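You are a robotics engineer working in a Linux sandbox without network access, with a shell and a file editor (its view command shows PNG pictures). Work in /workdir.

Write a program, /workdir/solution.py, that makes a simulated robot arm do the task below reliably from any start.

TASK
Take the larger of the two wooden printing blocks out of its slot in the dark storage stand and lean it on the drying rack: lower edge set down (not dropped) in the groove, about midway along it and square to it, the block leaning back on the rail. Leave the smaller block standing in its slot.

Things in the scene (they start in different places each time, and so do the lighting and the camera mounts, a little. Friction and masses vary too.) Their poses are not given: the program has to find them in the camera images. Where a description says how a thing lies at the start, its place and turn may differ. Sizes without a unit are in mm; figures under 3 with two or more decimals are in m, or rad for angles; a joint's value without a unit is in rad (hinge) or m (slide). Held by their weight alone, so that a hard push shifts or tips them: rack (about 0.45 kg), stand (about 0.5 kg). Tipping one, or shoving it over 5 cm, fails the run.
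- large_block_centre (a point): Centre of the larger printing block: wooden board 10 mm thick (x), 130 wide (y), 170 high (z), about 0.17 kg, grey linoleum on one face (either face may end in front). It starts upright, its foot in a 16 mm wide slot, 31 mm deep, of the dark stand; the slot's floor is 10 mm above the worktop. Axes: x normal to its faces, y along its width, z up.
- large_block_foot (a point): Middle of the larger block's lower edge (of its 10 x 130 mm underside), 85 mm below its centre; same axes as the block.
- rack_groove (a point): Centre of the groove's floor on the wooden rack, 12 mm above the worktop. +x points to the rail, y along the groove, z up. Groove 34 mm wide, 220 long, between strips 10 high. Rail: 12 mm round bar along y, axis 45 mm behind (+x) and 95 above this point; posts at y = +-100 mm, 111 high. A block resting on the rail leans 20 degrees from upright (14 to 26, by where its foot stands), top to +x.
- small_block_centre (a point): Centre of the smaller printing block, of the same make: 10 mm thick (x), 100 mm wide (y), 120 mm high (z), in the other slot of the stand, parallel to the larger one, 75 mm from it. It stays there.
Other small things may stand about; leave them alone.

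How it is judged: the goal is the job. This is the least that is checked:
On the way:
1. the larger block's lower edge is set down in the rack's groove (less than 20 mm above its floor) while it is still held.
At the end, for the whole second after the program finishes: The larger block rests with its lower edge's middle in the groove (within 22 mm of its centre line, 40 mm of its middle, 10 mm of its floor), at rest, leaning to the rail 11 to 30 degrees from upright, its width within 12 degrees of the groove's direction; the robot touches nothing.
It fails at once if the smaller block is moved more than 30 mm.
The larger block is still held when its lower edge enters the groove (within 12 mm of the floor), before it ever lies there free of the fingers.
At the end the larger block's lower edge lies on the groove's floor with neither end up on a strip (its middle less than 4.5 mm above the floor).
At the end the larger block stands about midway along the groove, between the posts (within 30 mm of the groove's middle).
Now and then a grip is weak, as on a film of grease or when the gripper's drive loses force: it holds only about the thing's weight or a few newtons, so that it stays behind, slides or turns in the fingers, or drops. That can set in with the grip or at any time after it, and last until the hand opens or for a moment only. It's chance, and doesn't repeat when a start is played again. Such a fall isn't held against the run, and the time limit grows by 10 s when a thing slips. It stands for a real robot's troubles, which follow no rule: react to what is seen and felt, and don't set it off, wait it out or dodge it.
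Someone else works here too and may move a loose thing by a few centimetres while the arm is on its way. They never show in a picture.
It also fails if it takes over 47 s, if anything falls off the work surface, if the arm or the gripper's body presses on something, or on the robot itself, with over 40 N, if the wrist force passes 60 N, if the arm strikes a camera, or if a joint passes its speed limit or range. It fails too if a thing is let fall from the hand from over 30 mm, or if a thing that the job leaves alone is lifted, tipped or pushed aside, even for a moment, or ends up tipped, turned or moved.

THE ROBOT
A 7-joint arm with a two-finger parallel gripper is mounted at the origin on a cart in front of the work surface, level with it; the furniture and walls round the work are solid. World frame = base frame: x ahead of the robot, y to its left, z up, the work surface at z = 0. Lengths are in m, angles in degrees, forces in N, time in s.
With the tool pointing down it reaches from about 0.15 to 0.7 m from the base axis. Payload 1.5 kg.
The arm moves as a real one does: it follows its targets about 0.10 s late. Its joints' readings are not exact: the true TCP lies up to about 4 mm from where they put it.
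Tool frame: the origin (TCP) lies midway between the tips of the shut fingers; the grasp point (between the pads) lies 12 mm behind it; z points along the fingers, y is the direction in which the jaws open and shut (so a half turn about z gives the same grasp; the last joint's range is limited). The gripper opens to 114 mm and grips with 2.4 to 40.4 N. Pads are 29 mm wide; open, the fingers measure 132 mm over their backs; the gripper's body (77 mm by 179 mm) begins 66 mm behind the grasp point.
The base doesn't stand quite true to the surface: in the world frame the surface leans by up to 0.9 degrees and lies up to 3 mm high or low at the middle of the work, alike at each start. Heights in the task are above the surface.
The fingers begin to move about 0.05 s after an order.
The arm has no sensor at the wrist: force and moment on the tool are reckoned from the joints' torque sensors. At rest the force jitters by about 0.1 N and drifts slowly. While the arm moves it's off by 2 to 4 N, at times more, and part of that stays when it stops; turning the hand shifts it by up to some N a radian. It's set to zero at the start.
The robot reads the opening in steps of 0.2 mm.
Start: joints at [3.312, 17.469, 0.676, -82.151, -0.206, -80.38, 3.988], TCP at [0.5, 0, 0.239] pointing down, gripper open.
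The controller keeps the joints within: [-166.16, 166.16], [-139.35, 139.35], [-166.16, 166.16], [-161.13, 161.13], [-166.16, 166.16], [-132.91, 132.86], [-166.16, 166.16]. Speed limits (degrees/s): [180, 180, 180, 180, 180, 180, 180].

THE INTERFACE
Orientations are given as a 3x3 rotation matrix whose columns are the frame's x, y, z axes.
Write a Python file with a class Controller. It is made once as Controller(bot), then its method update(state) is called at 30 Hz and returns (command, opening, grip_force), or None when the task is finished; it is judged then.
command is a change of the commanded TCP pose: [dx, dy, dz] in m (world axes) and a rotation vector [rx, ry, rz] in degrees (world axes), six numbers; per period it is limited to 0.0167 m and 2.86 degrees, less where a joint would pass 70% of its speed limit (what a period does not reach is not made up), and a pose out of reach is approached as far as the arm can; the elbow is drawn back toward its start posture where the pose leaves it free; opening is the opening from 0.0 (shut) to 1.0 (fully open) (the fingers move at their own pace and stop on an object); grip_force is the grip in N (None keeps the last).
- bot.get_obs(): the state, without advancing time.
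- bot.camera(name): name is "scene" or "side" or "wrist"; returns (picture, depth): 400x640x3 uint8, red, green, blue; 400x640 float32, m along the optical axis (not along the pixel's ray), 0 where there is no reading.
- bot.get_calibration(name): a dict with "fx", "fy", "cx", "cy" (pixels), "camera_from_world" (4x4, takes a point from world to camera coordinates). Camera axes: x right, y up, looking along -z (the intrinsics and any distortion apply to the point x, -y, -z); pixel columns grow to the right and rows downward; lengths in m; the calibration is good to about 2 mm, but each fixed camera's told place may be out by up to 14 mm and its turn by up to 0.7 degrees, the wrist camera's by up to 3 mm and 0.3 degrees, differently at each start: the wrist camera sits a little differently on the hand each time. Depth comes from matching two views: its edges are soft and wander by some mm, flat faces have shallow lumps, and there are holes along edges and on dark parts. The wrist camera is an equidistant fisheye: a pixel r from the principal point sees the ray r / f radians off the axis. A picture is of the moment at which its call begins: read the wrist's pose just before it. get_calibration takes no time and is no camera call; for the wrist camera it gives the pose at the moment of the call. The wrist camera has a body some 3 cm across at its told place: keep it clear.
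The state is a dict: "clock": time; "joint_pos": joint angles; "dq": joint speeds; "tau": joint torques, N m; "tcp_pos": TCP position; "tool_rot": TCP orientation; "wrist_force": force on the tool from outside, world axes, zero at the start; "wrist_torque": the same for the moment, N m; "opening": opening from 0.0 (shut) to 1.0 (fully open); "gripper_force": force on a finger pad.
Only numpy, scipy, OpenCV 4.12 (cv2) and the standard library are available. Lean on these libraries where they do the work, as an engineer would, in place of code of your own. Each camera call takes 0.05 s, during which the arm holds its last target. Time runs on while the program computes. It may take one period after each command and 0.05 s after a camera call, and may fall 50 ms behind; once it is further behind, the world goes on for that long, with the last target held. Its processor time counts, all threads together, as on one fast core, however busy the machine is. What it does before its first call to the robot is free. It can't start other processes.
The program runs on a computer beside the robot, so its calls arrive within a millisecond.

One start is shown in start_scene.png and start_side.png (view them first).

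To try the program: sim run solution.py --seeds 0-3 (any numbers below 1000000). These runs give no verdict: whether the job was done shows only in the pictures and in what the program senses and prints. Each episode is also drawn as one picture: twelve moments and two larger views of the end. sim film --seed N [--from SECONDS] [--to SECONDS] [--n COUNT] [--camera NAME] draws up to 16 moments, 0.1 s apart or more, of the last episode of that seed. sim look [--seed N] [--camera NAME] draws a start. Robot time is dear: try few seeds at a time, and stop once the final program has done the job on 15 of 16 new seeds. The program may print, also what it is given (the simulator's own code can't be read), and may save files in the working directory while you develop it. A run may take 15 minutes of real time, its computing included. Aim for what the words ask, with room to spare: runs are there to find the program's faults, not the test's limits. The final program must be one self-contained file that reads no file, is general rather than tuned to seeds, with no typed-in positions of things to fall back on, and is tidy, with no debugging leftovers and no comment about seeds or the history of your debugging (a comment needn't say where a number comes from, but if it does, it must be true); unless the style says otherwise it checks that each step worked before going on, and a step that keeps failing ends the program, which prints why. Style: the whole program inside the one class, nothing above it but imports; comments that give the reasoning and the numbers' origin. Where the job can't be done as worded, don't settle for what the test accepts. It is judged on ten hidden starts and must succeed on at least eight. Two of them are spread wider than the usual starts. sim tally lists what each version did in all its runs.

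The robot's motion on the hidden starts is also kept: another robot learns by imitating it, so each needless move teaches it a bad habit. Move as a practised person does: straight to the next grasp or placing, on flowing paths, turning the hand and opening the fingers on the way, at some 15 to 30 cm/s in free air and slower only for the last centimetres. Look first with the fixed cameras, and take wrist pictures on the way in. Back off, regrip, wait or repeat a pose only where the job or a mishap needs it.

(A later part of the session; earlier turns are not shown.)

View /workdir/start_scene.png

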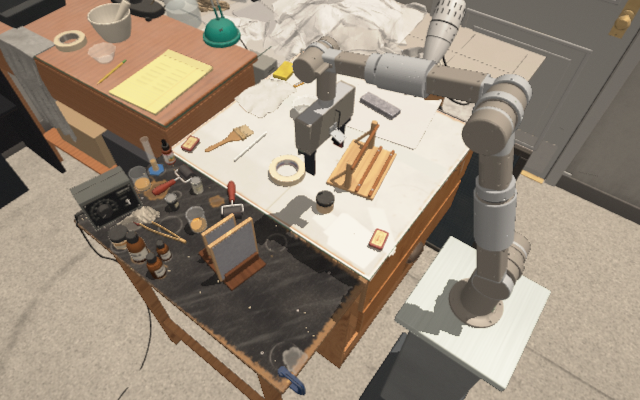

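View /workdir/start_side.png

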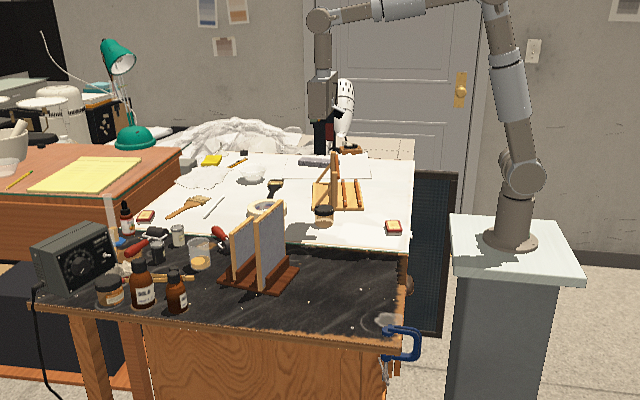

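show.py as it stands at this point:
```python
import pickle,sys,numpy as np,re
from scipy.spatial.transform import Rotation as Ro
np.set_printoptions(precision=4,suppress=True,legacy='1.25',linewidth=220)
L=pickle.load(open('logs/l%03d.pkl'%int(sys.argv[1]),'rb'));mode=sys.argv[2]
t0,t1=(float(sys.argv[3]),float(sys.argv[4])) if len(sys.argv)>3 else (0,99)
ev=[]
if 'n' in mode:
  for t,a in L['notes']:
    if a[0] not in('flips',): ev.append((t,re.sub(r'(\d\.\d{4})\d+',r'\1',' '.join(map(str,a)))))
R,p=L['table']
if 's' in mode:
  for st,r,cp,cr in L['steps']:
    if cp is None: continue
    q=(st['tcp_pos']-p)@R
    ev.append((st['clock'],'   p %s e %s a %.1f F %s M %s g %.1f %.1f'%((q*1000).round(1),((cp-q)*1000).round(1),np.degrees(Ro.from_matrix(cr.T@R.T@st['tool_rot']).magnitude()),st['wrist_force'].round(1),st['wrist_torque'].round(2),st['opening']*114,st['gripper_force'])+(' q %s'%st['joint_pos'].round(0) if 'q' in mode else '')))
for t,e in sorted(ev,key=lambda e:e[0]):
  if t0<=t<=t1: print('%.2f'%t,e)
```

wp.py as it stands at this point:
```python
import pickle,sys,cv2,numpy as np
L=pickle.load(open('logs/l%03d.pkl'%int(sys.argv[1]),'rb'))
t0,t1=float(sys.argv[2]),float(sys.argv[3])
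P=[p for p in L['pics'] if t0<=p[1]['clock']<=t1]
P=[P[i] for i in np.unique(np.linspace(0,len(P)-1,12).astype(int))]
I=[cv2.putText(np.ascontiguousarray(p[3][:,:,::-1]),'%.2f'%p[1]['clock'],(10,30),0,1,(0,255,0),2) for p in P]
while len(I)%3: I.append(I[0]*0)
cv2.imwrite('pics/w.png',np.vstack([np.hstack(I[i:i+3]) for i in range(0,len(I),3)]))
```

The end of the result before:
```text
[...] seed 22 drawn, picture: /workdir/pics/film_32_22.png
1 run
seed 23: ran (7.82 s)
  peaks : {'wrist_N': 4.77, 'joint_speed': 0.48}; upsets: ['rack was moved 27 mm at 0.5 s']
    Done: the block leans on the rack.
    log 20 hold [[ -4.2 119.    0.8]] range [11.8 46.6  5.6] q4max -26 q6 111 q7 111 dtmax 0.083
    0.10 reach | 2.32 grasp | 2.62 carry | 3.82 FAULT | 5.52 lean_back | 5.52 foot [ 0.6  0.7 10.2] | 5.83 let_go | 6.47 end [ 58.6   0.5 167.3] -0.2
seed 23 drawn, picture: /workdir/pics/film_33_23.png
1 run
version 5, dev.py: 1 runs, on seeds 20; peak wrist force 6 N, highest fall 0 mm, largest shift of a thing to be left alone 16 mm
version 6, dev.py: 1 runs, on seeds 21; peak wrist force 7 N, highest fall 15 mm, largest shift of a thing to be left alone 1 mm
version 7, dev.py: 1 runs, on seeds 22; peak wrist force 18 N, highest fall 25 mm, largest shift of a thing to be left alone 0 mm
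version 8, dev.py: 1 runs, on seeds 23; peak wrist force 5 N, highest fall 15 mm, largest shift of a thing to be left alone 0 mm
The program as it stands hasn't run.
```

```bash
cd /workdir; sed -i "s/s.log\['pics'\].append((n,s.st,s.c,r\[0\],r\[1\]))/s.log['pics'].append((n,s.st,s.c,r[0][::2,::2].copy(),(r[1]*2e4).clip(0,65535).astype('u2')))/" wrap.txt
python3 show.py 17 ns 2.3 4.4 | cut -c1-130; python3 show.py 19 nsq 3.3 6.4 | cut -c1-190 | sed -E 's/M \[[^]]*\]//'; python3 wp.py 17 2.3 4.6
```

View /workdir/pics/w.png

```text
2.30    p [ 479.2 -162.7  128.6] e [-0.7  1.5  1.7] a 0.2 F [-4.9 -4.2  1.5] M [-0.29  0.13 -0.67] g 14.1 0.0
2.33    p [ 479.2 -162.7  128.5] e [-0.7  1.5  1.8] a 0.2 F [-4.9 -4.3  1.5] M [-0.3   0.13 -0.68] g 10.5 0.0
2.37 hold [0.0005 0.     0.1191] 0.2020 [ 0.4795 -0.1625  0.0093]
2.37 carry
2.37 FAULT
2.37    p [ 479.4 -162.7  128.5] e [-0.8  1.4  2.8] a 0.3 F [-5.1 -4.6  2.1] M [-0.3   0.21 -0.72] g 9.8 28.0
2.45    p [ 479.3 -162.7  128.5] e [-0.6  1.3  4.8] a 0.2 F [-5.2 -4.4  3.2] M [-0.31  0.15 -0.7 ] g 9.8 28.0
2.48    p [ 479.3 -162.7  128.4] e [-0.6  1.2  8. ] a 0.2 F [-5.  -4.6  2.1] M [-0.32  0.13 -0.7 ] g 10.0 0.0
2.52    p [ 478.6 -162.4  128.3] e [ 0.1  0.8 15.4] a 0.2 F [-4.9 -4.1  0.9] M [-0.34  0.11 -0.67] g 10.3 0.2
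2.55 hold [0.0002 0.     0.1192] 0.2847 [ 0.4766 -0.1616  0.0096]
2.55 rack [0.4258 0.1881 0.0002 0.2527] False
2.55    p [ 477.4 -161.8  128.8] e [ 1.2  0.2 22.2] a 0.4 F [-6.1 -3.1 -0.2] M [-0.2   0.25 -0.64] g 10.5 0.0
2.63    p [ 476.4 -161.5  135.4] e [ 2.  -0.  19.9] a 0.7 F [-5.4 -4.9 -0.4] M [-0.22  0.39 -0.75] g 10.5 0.0
2.67    p [ 476.9 -161.7  138.8] e [ 1.4  0.1 21.1] a 0.6 F [-5.4 -3.4 -2.4] M [-0.11  0.43 -0.61] g 10.5 0.0
2.70    p [ 477.6 -161.9  143.2] e [ 0.6  0.3 21.4] a 0.4 F [-4.2 -4.4 -1.1] M [-0.21  0.29 -0.64] g 10.5 0.0
2.73    p [ 478.2 -162.   148.3] e [ 0.   0.4 24.8] a 0.3 F [-4.1 -5.4  1.1] M [-0.35  0.13 -0.75] g 10.5 0.0
2.77 hold [0.0016 0.     0.1442] -0.0731 [ 0.4775 -0.1606  0.0093]
2.77 rack [0.4258 0.1881 0.0002 0.2527] False
2.77 put_back
2.77 find_again
2.77    p [ 478.4 -162.1  153.5] e [-0.1  0.4 23.3] a 0.3 F [-3.3 -5.1  0.2] M [-0.31  0.13 -0.66] g 10.5 0.0
2.85    p [ 478.3 -162.1  166.9] e [-0.   0.4 12.7] a 0.2 F [-4.3 -5.   0.9] M [-0.22  0.32 -0.71] g 10.5 0.0
2.88    p [ 478.5 -162.2  170.2] e [-0.2  0.5 11.1] a 0.2 F [-4.7 -5.   0.5] M [-0.28  0.25 -0.73] g 10.9 0.0
2.92    p [ 478.7 -162.2  173.1] e [-0.4  0.5  7.6] a 0.1 F [-4.4 -4.5  0.6] M [-0.27  0.2  -0.67] g 13.0 0.0
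2.95 noblock [ 0.4784 -0.1621  0.18  ] [-11.7051   0.    ]
2.95    p [ 479.  -162.3  176. ] e [-0.7  0.6  1.6] a 0.1 F [-3.4 -4.5  1.2] M [-0.26  0.14 -0.62] g 15.9 0.0
3.03    p [ 479.5 -162.5  179.7] e [-1.2  0.7 -3.2] a 0.2 F [-3.7 -5.1  1. ] M [-0.27  0.19 -0.69] g 24.6 0.0
3.07    p [ 479.4 -162.4  179.7] e [-1.   0.6 -4.1] a 0.1 F [-4.  -4.9  1.3] M [-0.32  0.14 -0.68] g 28.2 0.0
3.10    p [ 479.3 -162.3  179.5] e [-1.   0.5 -4.5] a 0.1 F [-4.3 -5.1  0.9] M [-0.33  0.15 -0.72] g 31.9 0.0
3.13    p [ 479.6 -162.3  179.4] e [-1.3  0.6 -5.3] a 0.2 F [-4.6 -4.9  2. ] M [-0.34  0.13 -0.71] g 35.5 0.0
3.17 block [ 0.4768 -0.1608  0.1793] [-11.9497   0.    ]
3.17 reach
3.17    p [ 479.9 -162.5  178.9] e [-2.  1. -9.] a 0.2 F [-4.7 -5.6  1.2] M [-0.34  0.18 -0.79] g 37.8 0.0
3.22 block [ 0.4757 -0.1604  0.1793] [-11.9067   0.    ]
3.30    p [ 480.5 -162.4  176.9] e [ -2.8   1.1 -10.4] a 0.4 F [-4.  -5.5  2.1] M [-0.36  0.09 -0.74] g 39.8 0.0
3.33    p [ 480.4 -162.4  176. ] e [ -3.1   1.3 -13.9] a 0.4 F [-3.5 -5.   2.8] M [-0.33  0.05 -0.66] g 39.5 0.0
3.37    p [ 480.3 -162.4  173.9] e [ -3.4   1.4 -16.4] a 0.5 F [-4.  -4.5  3.6] M [-0.38 -0.08 -0.65] g 37.4 0.0
3.40    p [ 479.6 -162.2  170.7] e [ -3.3   1.5 -20.9] a 0.5 F [-3.7 -5.4  3.6] M [-0.42 -0.04 -0.71] g 34.6 0.0
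3.43 block [ 0.4759 -0.1602  0.1793] [-11.8259   0.    ]
3.43    p [ 478.8 -161.8  166.5] e [ -2.7   1.4 -22.9] a 0.4 F [-2.9 -4.9  3.7] M [-0.42 -0.09 -0.63] g 32.4 0.0
3.52    p [ 476.4 -160.7  154.3] e [ -0.4   0.4 -13.5] a 0.1 F [-5.2 -5.4 -0. ] M [-0.35  0.18 -0.82] g 30.5 0.0
3.55    p [ 475.4 -160.5  151. ] e [  0.5   0.2 -12.7] a 0.1 F [-4.8 -4.8  1.4] M [-0.3   0.21 -0.71] g 30.1 0.0
3.58    p [ 474.9 -160.4  147.4] e [  0.9   0.2 -11. ] a 0.1 F [-5.  -6.3  2.4] M [-0.47  0.07 -0.84] g 30.1 0.0
3.62    p [ 475.1 -160.4  143.6] e [  0.7   0.2 -10.2] a 0.1 F [-4.  -5.2  1.4] M [-0.38  0.05 -0.69] g 30.0 0.0
3.65 block [ 0.4757 -0.1598  0.1793] [-11.9857   0.    ]
3.65    p [ 475.5 -160.2  140.5] e [ 0.3  0.2 -9. ] a 0.1 F [-3.8 -5.   2.3] M [-0.4  -0.02 -0.71] g 30.0 0.0
3.73    p [ 475.8 -160.1  134.6] e [-0.   0.2 -3.8] a 0.1 F [-3.3 -5.9  1.7] M [-0.43 -0.03 -0.74] g 30.0 0.0
3.77 grasp
3.77    p [ 475.9 -160.2  133.4] e [-0.1  0.3 -2.6] a 0.1 F [-3.2 -6.1  2.5] M [-0.45 -0.04 -0.75] g 30.0 0.0
3.80    p [ 476.  -160.2  132.2] e [-0.2  0.3 -1.4] a 0.0 F [-4.4 -6.1  2.4] M [-0.46  0.03 -0.82] g 30.0 0.0
3.83    p [ 476.  -160.2  131.2] e [-0.3  0.2 -0.4] a 0.0 F [-5.4 -6.3  2.9] M [-0.51 -0.   -0.9 ] g 29.5 0.0
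3.87    p [ 476.1 -160.   130.7] e [-0.3  0.1  0.1] a 0.0 F [-6.  -6.1  3. ] M [-0.49  0.04 -0.91] g 27.6 0.0
3.90    p [ 476.1 -160.1  130.5] e [-0.3  0.2  0.3] a 0.0 F [-6.3 -6.1  2.9] M [-0.49  0.07 -0.93] g 24.6 0.0
3.93    p [ 476.1 -160.1  130.4] e [-0.4  0.2  0.4] a 0.0 F [-6.2 -6.3  3.2] M [-0.52  0.06 -0.94] g 21.3 0.0
3.97    p [ 476.1 -160.1  130.4] e [-0.4  0.2  0.4] a 0.0 F [-6.  -6.   3.1] M [-0.49  0.06 -0.89] g 17.8 0.0
4.00    p [ 476.1 -160.1  130.3] e [-0.3  0.2  0.5] a 0.1 F [-6.  -6.2  2.7] M [-0.47  0.09 -0.91] g 14.1 0.0
4.03    p [ 476.4 -160.2  130.3] e [-0.6  0.3  0.5] a 0.1 F [-5.6 -6.2  2.1] M [-0.4   0.28 -0.93] g 10.5 1.0
4.07 hold [-0.0008  0.      0.121 ] 0.2170 [ 0.4772 -0.1612  0.0092]
4.07 carry
4.07    p [ 477.  -160.3  130.3] e [-1.1  0.4  1.6] a 0.3 F [-4.5 -6.3  2. ] M [-0.43  0.06 -0.87] g 9.8 28.0
4.15    p [ 476.9 -160.3  130.3] e [-0.9  0.3  3.8] a 0.3 F [-4.7 -6.   2.1] M [-0.42  0.   -0.84] g 9.8 28.0
4.18    p [ 476.8 -160.3  130.3] e [-0.8  0.3  7. ] a 0.2 F [-4.1 -6.1  1.7] M [-0.45 -0.08 -0.84] g 9.8 28.0
4.22    p [ 476.3 -160.2  130.3] e [-0.3  0.1 14.4] a 0.3 F [-2.5 -7.  -0.2] M [-0.49 -0.24 -0.74] g 9.8 28.0
4.25 hold [-0.0011  0.      0.1209] 0.3290 [ 0.4755 -0.1607  0.0096]
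4.25 rack [0.4258 0.1881 0.0002 0.2527] False
4.25    p [ 475.8 -159.7  130.5] e [ 0.2 -0.3 21.4] a 0.1 F [-0.6 -6.2 -1.6] M [-0.56 -0.55 -0.7 ] g 9.8 28.0
4.33    p [ 473.6 -159.   136.8] e [ 2.2 -0.9 19.4] a 0.6 F [-4.1 -4.3 -0.1] M [-0.32 -0.   -0.64] g 9.8 28.0
4.37    p [ 473.6 -159.1  140. ] e [ 2.  -0.7 21. ] a 0.6 F [-3.8 -4.3 -1.1] M [-0.38 -0.16 -0.64] g 9.8 28.0
4.40    p [ 473.6 -159.3  144.3] e [ 1.9 -0.5 22.3] a 0.5 F [-4.  -4.7 -0.4] M [-0.4  -0.13 -0.67] g 9.8 28.0
3.32    p [495.9 -28.1 266.7] e [ 5.6 32.   1.7] a 0.7 F [-0.4  3.3 -2.2]  g 9.8 28.0 q [  4.  22.  -4. -72.   1. -93.  79.]
3.35    p [497.3 -19.2 267.3] e [ 6.1 32.3  1.3] a 0.7 F [ 0.6  5.5 -1.7]  g 9.8 28.0 q [  4.  22.  -4. -71.   1. -93.  80.]
3.38    p [498.7 -12.7 268.2] e [ 6.5 35.   0.5] a 0.5 F [-2.1 -1.3 -0.6]  g 9.8 28.0 q [  5.  23.  -4. -71.   0. -94.  81.]
3.42    p [501.   -3.6 268.7] e [ 7.5 41.8  0.2] a 0.3 F [-1.9  1.4 -1.4]  g 9.8 28.0 q [  6.  23.  -3. -70.   1. -94.  82.]
3.45 hold [-0.0027  0.      0.1202] 0.2100 [0.4868 0.004  0.1499]
3.45 rack [ 0.541   0.2836 -0.0001  0.1713] True
3.45    p [503.2   4.9 268.9] e [ 8.7 49.1  0. ] a 0.3 F [-0.3  2.  -0. ]  g 9.8 28.0 q [  6.  23.  -3. -70.   0. -94.  83.]
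3.53    p [508.4  30.  269.1] e [ 5.4 33.2 -0.1] a 0.4 F [ 1.4  3.7 -1.1]  g 9.8 28.0 q [  8.  24.  -2. -69.   1. -95.  86.]
3.57    p [509.1  39.5 269.3] e [ 6.6 32.9 -0.3] a 0.5 F [0.6 2.6 0.7]  g 9.8 28.0 q [  9.  24.  -2. -68.   1. -95.  87.]
3.60    p [510.6  47.8 269.5] e [ 6.9 33.8 -0.5] a 0.5 F [-2.9  2.3 -1.3]  g 9.8 28.0 q [ 10.  24.  -1. -68.   1. -95.  88.]
3.63    p [513.3  56.1 269.6] e [ 7.5 41.5 -0.6] a 0.4 F [ 0.2 -1.2 -0.3]  g 9.8 28.0 q [ 10.  25.  -1. -67.   0. -95.  89.]
3.67 hold [-0.0026  0.      0.1202] 0.2540 [0.4989 0.0648 0.1504]
3.67 rack [ 0.541   0.2839 -0.0002  0.1724] True
3.67    p [515.4  65.6 269.5] e [ 8.7 48.  -0.6] a 0.2 F [ 1.2  1.8 -0.2]  g 9.8 28.0 q [ 11.  25.  -1. -66.   1. -96.  90.]
3.75    p [521.1  88.7 269. ] e [ 4.9 34.  -0.1] a 0.3 F [ 2.2  2.8 -1.1]  g 9.8 28.0 q [ 13.  26.   0. -65.   1. -96.  93.]
3.78    p [521.2  97.2 269.4] e [ 6.7 34.7 -0.5] a 0.1 F [ 0.7  0.6 -1.4]  g 9.8 28.0 q [ 13.  27.   0. -64.   0. -97.  94.]
3.82    p [521.8 106.4 269.7] e [ 7.8 34.6 -0.8] a 0.2 F [-2.6  1.6 -1.5]  g 9.8 28.0 q [ 14.  27.   1. -63.   1. -97.  95.]
3.85    p [524.4 115.7 269.5] e [ 8.3 41.3 -0.6] a 0.1 F [-1.8  0.7 -0.1]  g 9.8 28.0 q [ 15.  28.   1. -63.   0. -97.  96.]
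3.88 hold [-0.0027  0.      0.1202] 0.2118 [0.5116 0.1247 0.1502]
3.88 rack [ 0.5413  0.2841 -0.0002  0.1766] True
3.88    p [528.  125.5 269.3] e [ 8.1 47.5 -0.4] a 0.4 F [ 1.8  1.4 -1.9]  g 9.8 28.0 q [ 15.  28.   1. -62.   0. -97.  97.]
3.97    p [532.8 149.9 268.7] e [ 5.2 32.5  0.2] a 0.3 F [ 1.5  2.9 -1. ]  g 9.8 28.0 q [ 17.  30.   2. -59.   0. -98.  99.]
4.00    p [532.7 158.6 269. ] e [ 7.1 33.  -0.1] a 0.2 F [-3.   1.6  1. ]  g 9.8 28.0 q [ 18.  30.   3. -59.   0. -99. 100.]
4.03    p [534.  165.3 269.6] e [ 7.6 35.4 -0.7] a 0.3 F [-0.5  0.1  0.3]  g 9.8 28.0 q [  18.   31.    3.  -57.   -0. -100.  101.]
4.07    p [536.5 174.3 269.6] e [ 8.  41.8 -4.1] a 0.3 F [-1.6  1.7  0.2]  g 9.8 28.0 q [  19.   31.    3.  -56.   -0. -100.  102.]
4.10 hold [-0.0028  0.      0.1202] 0.2373 [0.5237 0.1837 0.1502]
4.10 rack [ 0.5417  0.2844 -0.0003  0.1776] True
4.10    p [540.3 184.1 269.3] e [  7.6  46.1 -10.3] a 0.4 F [ 1.4  2.2 -0.3]  g 9.8 28.0 q [  19.   32.    4.  -55.   -0. -100.  103.]
4.18    p [545.6 207.3 266.4] e [  4.4  30.6 -12.1] a 0.6 F [ 2.  3. -2.]  g 9.8 28.0 q [  21.   34.    5.  -52.   -0. -101.  105.]
4.22    p [545.1 215.6 265. ] e [  6.7  29.4 -16.2] a 0.6 F [-0.7  0.4  1. ]  g 9.8 28.0 q [  21.   34.    5.  -52.   -1. -101.  105.]
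4.25    p [545.3 223.8 262.6] e [  8.2  27.5 -20.2] a 0.5 F [-1.8  2.5  1.2]  g 9.8 28.0 q [  22.   35.    5.  -51.   -1. -102.  106.]
4.28    p [547.5 231.8 258.2] e [  8.9  28.5 -28.8] a 1.0 F [-1.6  2.1  2.3]  g 9.8 28.0 q [  22.   36.    5.  -50.   -1. -102.  107.]
4.32 hold [-0.0027  0.      0.1202] 0.1944 [0.5339 0.2394 0.1335]
4.32 rack [ 0.5421  0.2845 -0.0004  0.178 ] True
4.32    p [551.4 240.2 252.4] e [  8.2  27.7 -36. ] a 1.9 F [ 1.6  2.7 -0.3]  g 9.8 28.0 q [  23.   37.    6.  -49.   -1. -101.  107.]
4.40    p [555.1 257.3 234. ] e [  6.2  14.3 -25.2] a 1.5 F [ 0.4  4.2 -3.7]  g 9.8 28.0 q [  24.   39.    6.  -48.   -1. -101.  108.]
4.43 FAULT
4.43    p [555.3 260.9 228.4] e [  7.6  13.8 -27.2] a 1.5 F [-3.2  2.5  0.6]  g 9.8 28.0 q [  24.   40.    7.  -47.   -1. -101.  109.]
4.47    p [557.2 264.  222.3] e [  7.2  13.3 -28.6] a 1.6 F [-1.4  1.   1. ]  g 9.8 28.0 q [  24.   41.    7.  -47.   -1. -101.  109.]
4.50    p [560.6 268.3 214.4] e [  6.6  13.  -30.6] a 2.4 F [-0.9  1.2  0.2]  g 10.0 0.0 q [  24.   42.    7.  -46.   -1. -101.  109.]
4.53 hold [-0.0023  0.      0.126 ] -0.0177 [0.5402 0.2701 0.0823]
4.53 rack [ 0.5426  0.2846 -0.0006  0.1783] True
4.53    p [563.5 272.4 206.2] e [  7.3  11.8 -31.8] a 3.0 F [-2.   2.8 -2.1]  g 10.3 5.7 q [  24.   43.    7.  -46.   -1. -101.  109.]
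4.62    p [567.2 279.6 187.3] e [  5.2   5.8 -18.2] a 2.1 F [ 0.7  2.7 -3.8]  g 10.5 0.1 q [  24.   46.    8.  -44.   -1. -101.  110.]
4.65    p [566.9 280.5 183.4] e [  6.7   5.7 -19.1] a 1.8 F [-3.8  2.2  2.4]  g 10.5 0.0 q [  24.   46.    8.  -43.   -1. -102.  110.]
4.68    p [568.6 281.9 179.4] e [  6.    4.9 -19.3] a 1.6 F [-2.5  1.7  3.8]  g 10.5 0.0 q [  24.   47.    8.  -42.   -2. -103.  110.]
4.72    p [572.3 284.9 173.6] e [  3.6   2.9 -20.4] a 2.0 F [0.9 3.5 1.6]  g 10.5 0.4 q [  24.   48.    9.  -41.   -2. -103.  110.]
4.75 hold [0.0042 0.     0.1609] 0.5499 [0.5363 0.275  0.0119]
4.75 rack [ 0.5428  0.2848 -0.0009  0.1786] True
4.75    p [573.9 286.3 167.9] e [ 2.1  1.4 -1. ] a 1.5 F [0.4 3.  1.3]  g 10.5 0.4 q [  24.   49.    9.  -40.   -2. -103.  110.]
4.83 hold [0.0053 0.     0.1498] 0.4700 [0.539  0.2756 0.0113]
4.83 rack [ 0.543   0.2849 -0.0012  0.1808] True
4.83 lean_back
4.83 foot [-5.6198 -8.4474 12.4999]
4.83    p [576.3 287.8 156. ] e [0.8 0.2 9.6] a 0.9 F [ 0.6  2.9 -1.9]  g 10.5 0.2 q [  24.   51.    9.  -39.   -2. -104.  110.]
4.92    p [575.6 286.9 161.2] e [3.  1.4 1.8] a 0.7 F [-0.5  2.2  0.2]  g 10.5 0.0 q [  24.   51.   10.  -38.   -2. -106.  110.]
4.95    p [576.7 287.3 165.2] e [ 3.4  1.5 -4.3] a 1.3 F [-1.8  2.2  2.3]  g 10.5 0.1 q [  24.   51.   10.  -37.   -2. -106.  110.]
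4.98    p [577.8 287.9 167. ] e [ 3.6  1.2 -8.1] a 1.7 F [-0.9  0.9  2.8]  g 10.5 0.0 q [  24.   52.   10.  -36.   -2. -107.  110.]
5.02    p [579.2 289.1 166.5] e [ 3.6  0.3 -9.1] a 2.0 F [-0.1  1.5  2.9]  g 10.2 0.2 q [  24.   52.   10.  -35.   -2. -108.  110.]
5.05    p [580.8 289.5 165.8] e [ 3.1  0.2 -9.7] a 2.2 F [1.4 3.3 7.1]  g 9.7 40.0 q [  24.   53.   10.  -33.   -3. -108.  110.]
5.08    p [582.1 289.7 165.4] e [  3.1   0.3 -10.5] a 2.2 F [ 0.3  3.1 10. ]  g 9.7 40.0 q [  24.   54.   11.  -32.   -3. -109.  110.]
5.12    p [583.8 290.  164.9] e [  2.5   0.3 -10.9] a 2.4 F [ 1.1  3.6 12. ]  g 9.7 40.0 q [  24.   55.   11.  -30.   -3. -110.  110.]
5.15    p [585.2 290.3 164.4] e [  2.3   0.3 -11.2] a 2.4 F [ 0.8  4.2 13.5]  g 9.7 40.1 q [  24.   56.   11.  -29.   -3. -112.  110.]
5.18    p [586.6 290.6 164. ] e [  2.1   0.4 -11.5] a 2.5 F [ 1.7  4.  14.3]  g 9.7 40.1 q [  24.   57.   12.  -27.   -4. -113.  110.]
5.22    p [587.8 290.8 163.6] e [  1.8   0.5 -11.7] a 2.5 F [ 2.   3.5 14.6]  g 9.7 40.1 q [  24.   58.   12.  -25.   -4. -114.  110.]
5.25    p [589.2 291.  163.1] e [  1.2   0.5 -11.7] a 2.4 F [ 1.6  3.9 15.1]  g 9.7 40.1 q [  24.   59.   13.  -23.   -4. -116.  110.]
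5.28    p [590.7 291.2 162.6] e [  0.4   0.4 -11.5] a 2.2 F [ 1.9  2.8 16.9]  g 9.7 40.2 q [  24.   60.   13.  -21.   -5. -117.  110.]
5.32    p [591.8 291.4 162.2] e [ -0.4   0.3 -11.3] a 2.0 F [ 2.3  4.6 17.8]  g 9.7 40.2 q [  24.   61.   14.  -18.   -5. -119.  110.]
5.35    p [592.8 291.6 161.8] e [ -1.    0.2 -11.1] a 1.8 F [ 2.7  5.  19.3]  g 9.7 40.3 q [  24.   62.   14.  -16.   -6. -120.  110.]
5.38    p [593.5 291.7 161.6] e [ -1.5   0.1 -11. ] a 1.7 F [ 2.6  5.6 20.2]  g 9.7 40.3 q [  24.   63.   15.  -14.   -6. -121.  110.]
5.42 let_go
5.42    p [594.  291.7 161.3] e [ -2.    0.1 -10.7] a 1.5 F [ 2.7  5.  18.9]  g 9.7 40.3 q [  25.   64.   15.  -12.   -7. -123.  110.]
5.45    p [594.  291.4 161. ] e [ -2.    0.5 -10.4] a 1.2 F [ 2.8  4.4 19.7]  g 9.7 40.3 q [  25.   65.   16.  -11.   -7. -124.  110.]
5.48    p [593.6 290.7 160.2] e [-1.6  1.2 -9.6] a 0.9 F [-2.8  2.4  7.6]  g 10.2 1.1 q [  25.   65.   16.  -10.   -8. -124.  110.]
5.52    p [595.4 291.2 156.4] e [-3.4  0.7 -5.8] a 1.0 F [0.8 1.6 1.5]  g 12.1 0.0 q [  25.   66.   16.   -9.   -8. -124.  110.]
5.55    p [595.4 292.  152.9] e [-3.4 -0.1 -2.3] a 0.7 F [ 1.6  3.6 -0. ]  g 15.1 0.3 q [  25.   66.   16.   -9.   -8. -124.  110.]
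5.58    p [593.4 290.8 151.8] e [-1.4  1.1 -1.2] a 0.2 F [-1.4  0.5  1.6]  g 18.4 0.1 q [  25.   66.   16.   -9.   -8. -125.  110.]
5.62    p [593.3 291.1 151.2] e [-1.3  0.8 -0.6] a 0.2 F [0.2 2.  3.2]  g 21.9 0.0 q [  25.   66.   17.   -9.   -8. -125.  110.]
5.65    p [593.2 291.4 151. ] e [-0.6  0.5  0.6] a 0.3 F [0.4 2.  2.9]  g 25.5 0.0 q [  25.   66.   17.   -9.   -8. -125.  110.]
5.68    p [592.8 291.4 151. ] e [0.6 0.7 2.7] a 0.7 F [-0.5  1.2  3.1]  g 29.2 0.0 q [  25.   66.   17.   -9.   -9. -125.  110.]
5.72    p [593.2 291.6 150.1] e [1.6 0.8 6.6] a 1.1 F [-0.1  0.5  2.9]  g 33.0 0.0 q [  25.   66.   17.   -9.   -9. -125.  110.]
5.75    p [593.5 292.5 148.9] e [ 3.2  0.2 11.6] a 1.3 F [0.6 2.1 0.9]  g 36.7 0.0 q [  25.   66.   17.  -10.   -8. -124.  110.]
5.78    p [593.9 292.9 149.4] e [ 5.1  0.4 15.8] a 1.5 F [-0.2  2.1  0.3]  g 40.5 0.0 q [  25.   66.   17.  -10.   -9. -124.  110.]
5.82    p [594.6 292.8 152.2] e [ 6.7  1.  17.6] a 1.6 F [-1.8  0.8 -0.8]  g 42.7 0.0 q [  25.   66.   17.   -9.   -9. -124.  110.]
5.85    p [595.9 292.7 156.2] e [ 7.4  1.6 17.9] a 1.6 F [-0.   1.3  1.1]  g 44.0 0.0 q [  25.   66.   19.   -8.  -11. -125.  110.]
5.88    p [596.4 293.2 158.8] e [ 8.5  1.3 19. ] a 1.7 F [-1.7  1.8  2.9]  g 44.4 0.0 q [  25.   66.   21.   -8.  -13. -126.  110.]
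5.92    p [596.8 293.4 158.9] e [ 9.2  1.4 22.1] a 2.1 F [-1.   2.5  1.8]  g 44.7 0.0 q [  25.   66.   24.   -7.  -16. -126.  110.]
5.95    p [597.6 293.6 157.8] e [ 9.3  1.4 25.5] a 2.4 F [-1.   3.5 -0.4]  g 44.9 0.0 q [  24.   66.   28.   -7.  -20. -126.  110.]
5.98    p [598.5 293.3 157.7] e [ 9.1  1.8 27.4] a 2.6 F [-1.   2.7 -0.1]  g 44.9 0.0 q [  24.   66.   32.   -8.  -23. -126.  111.]
6.02    p [599.3 292.8 159. ] e [ 8.8  2.3 27.6] a 2.8 F [-2.4  2.2 -0.6]  g 44.9 0.0 q [  23.   66.   36.   -8.  -27. -127.  111.]
6.05    p [600.4 292.8 161. ] e [ 8.   2.4 26.8] a 2.8 F [-1.4  1.9 -0. ]  g 45.1 0.0 q [  23.   65.   39.   -8.  -30. -127.  111.]
6.08    p [601.2 292.7 163.5] e [ 7.4  2.5 25.4] a 2.8 F [-1.6  2.7  0.9]  g 45.1 0.0 q [  22.   65.   42.   -8.  -32. -127.  111.]
6.12    p [601.7 292.5 166.3] e [ 7.1  2.7 23.5] a 2.8 F [-2.2  2.8  1.3]  g 45.1 0.0 q [  22.   64.   43.   -9.  -33. -127.  112.]
6.15    p [602.8 292.8 169. ] e [ 6.2  2.4 21.7] a 2.6 F [-1.1  2.7  0.1]  g 45.1 0.0 q [  22.   64.   43.  -10.  -33. -126.  112.]
6.18    p [603.6 292.7 171.8] e [ 5.5  2.5 19.7] a 2.5 F [-0.3  2.4  0.1]  g 45.1 0.0 q [  21.   63.   43.  -11.  -33. -126.  112.]
6.22    p [604.1 293.2 174.3] e [ 5.1  2.  17.9] a 2.4 F [-0.9  1.9  2. ]  g 45.1 0.0 q [  21.   63.   43.  -12.  -32. -125.  112.]
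6.25    p [604.7 293.6 176.6] e [ 4.6  1.7 16.3] a 2.3 F [-0.9  1.5  0.2]  g 45.1 0.0 q [  21.   62.   43.  -13.  -32. -124.  113.]
6.28    p [605.  294.  178.6] e [ 4.4  1.3 14.8] a 2.3 F [-1.1  2.   0.4]  g 45.1 0.0 q [  21.   61.   42.  -14.  -31. -123.  113.]
6.32 block [0.6033 0.2851 0.1646] [ 9.8796 20.    ]
6.32 end [ 59.3771 -10.6807 165.7347] -0.5
6.32    p [605.3 294.5 180.4] e [ 4.1  0.8 13. ] a 1.9 F [-0.8  2.2  0.7]  g 45.1 0.0 q [  20.   61.   42.  -15.  -30. -123.  114.]
```

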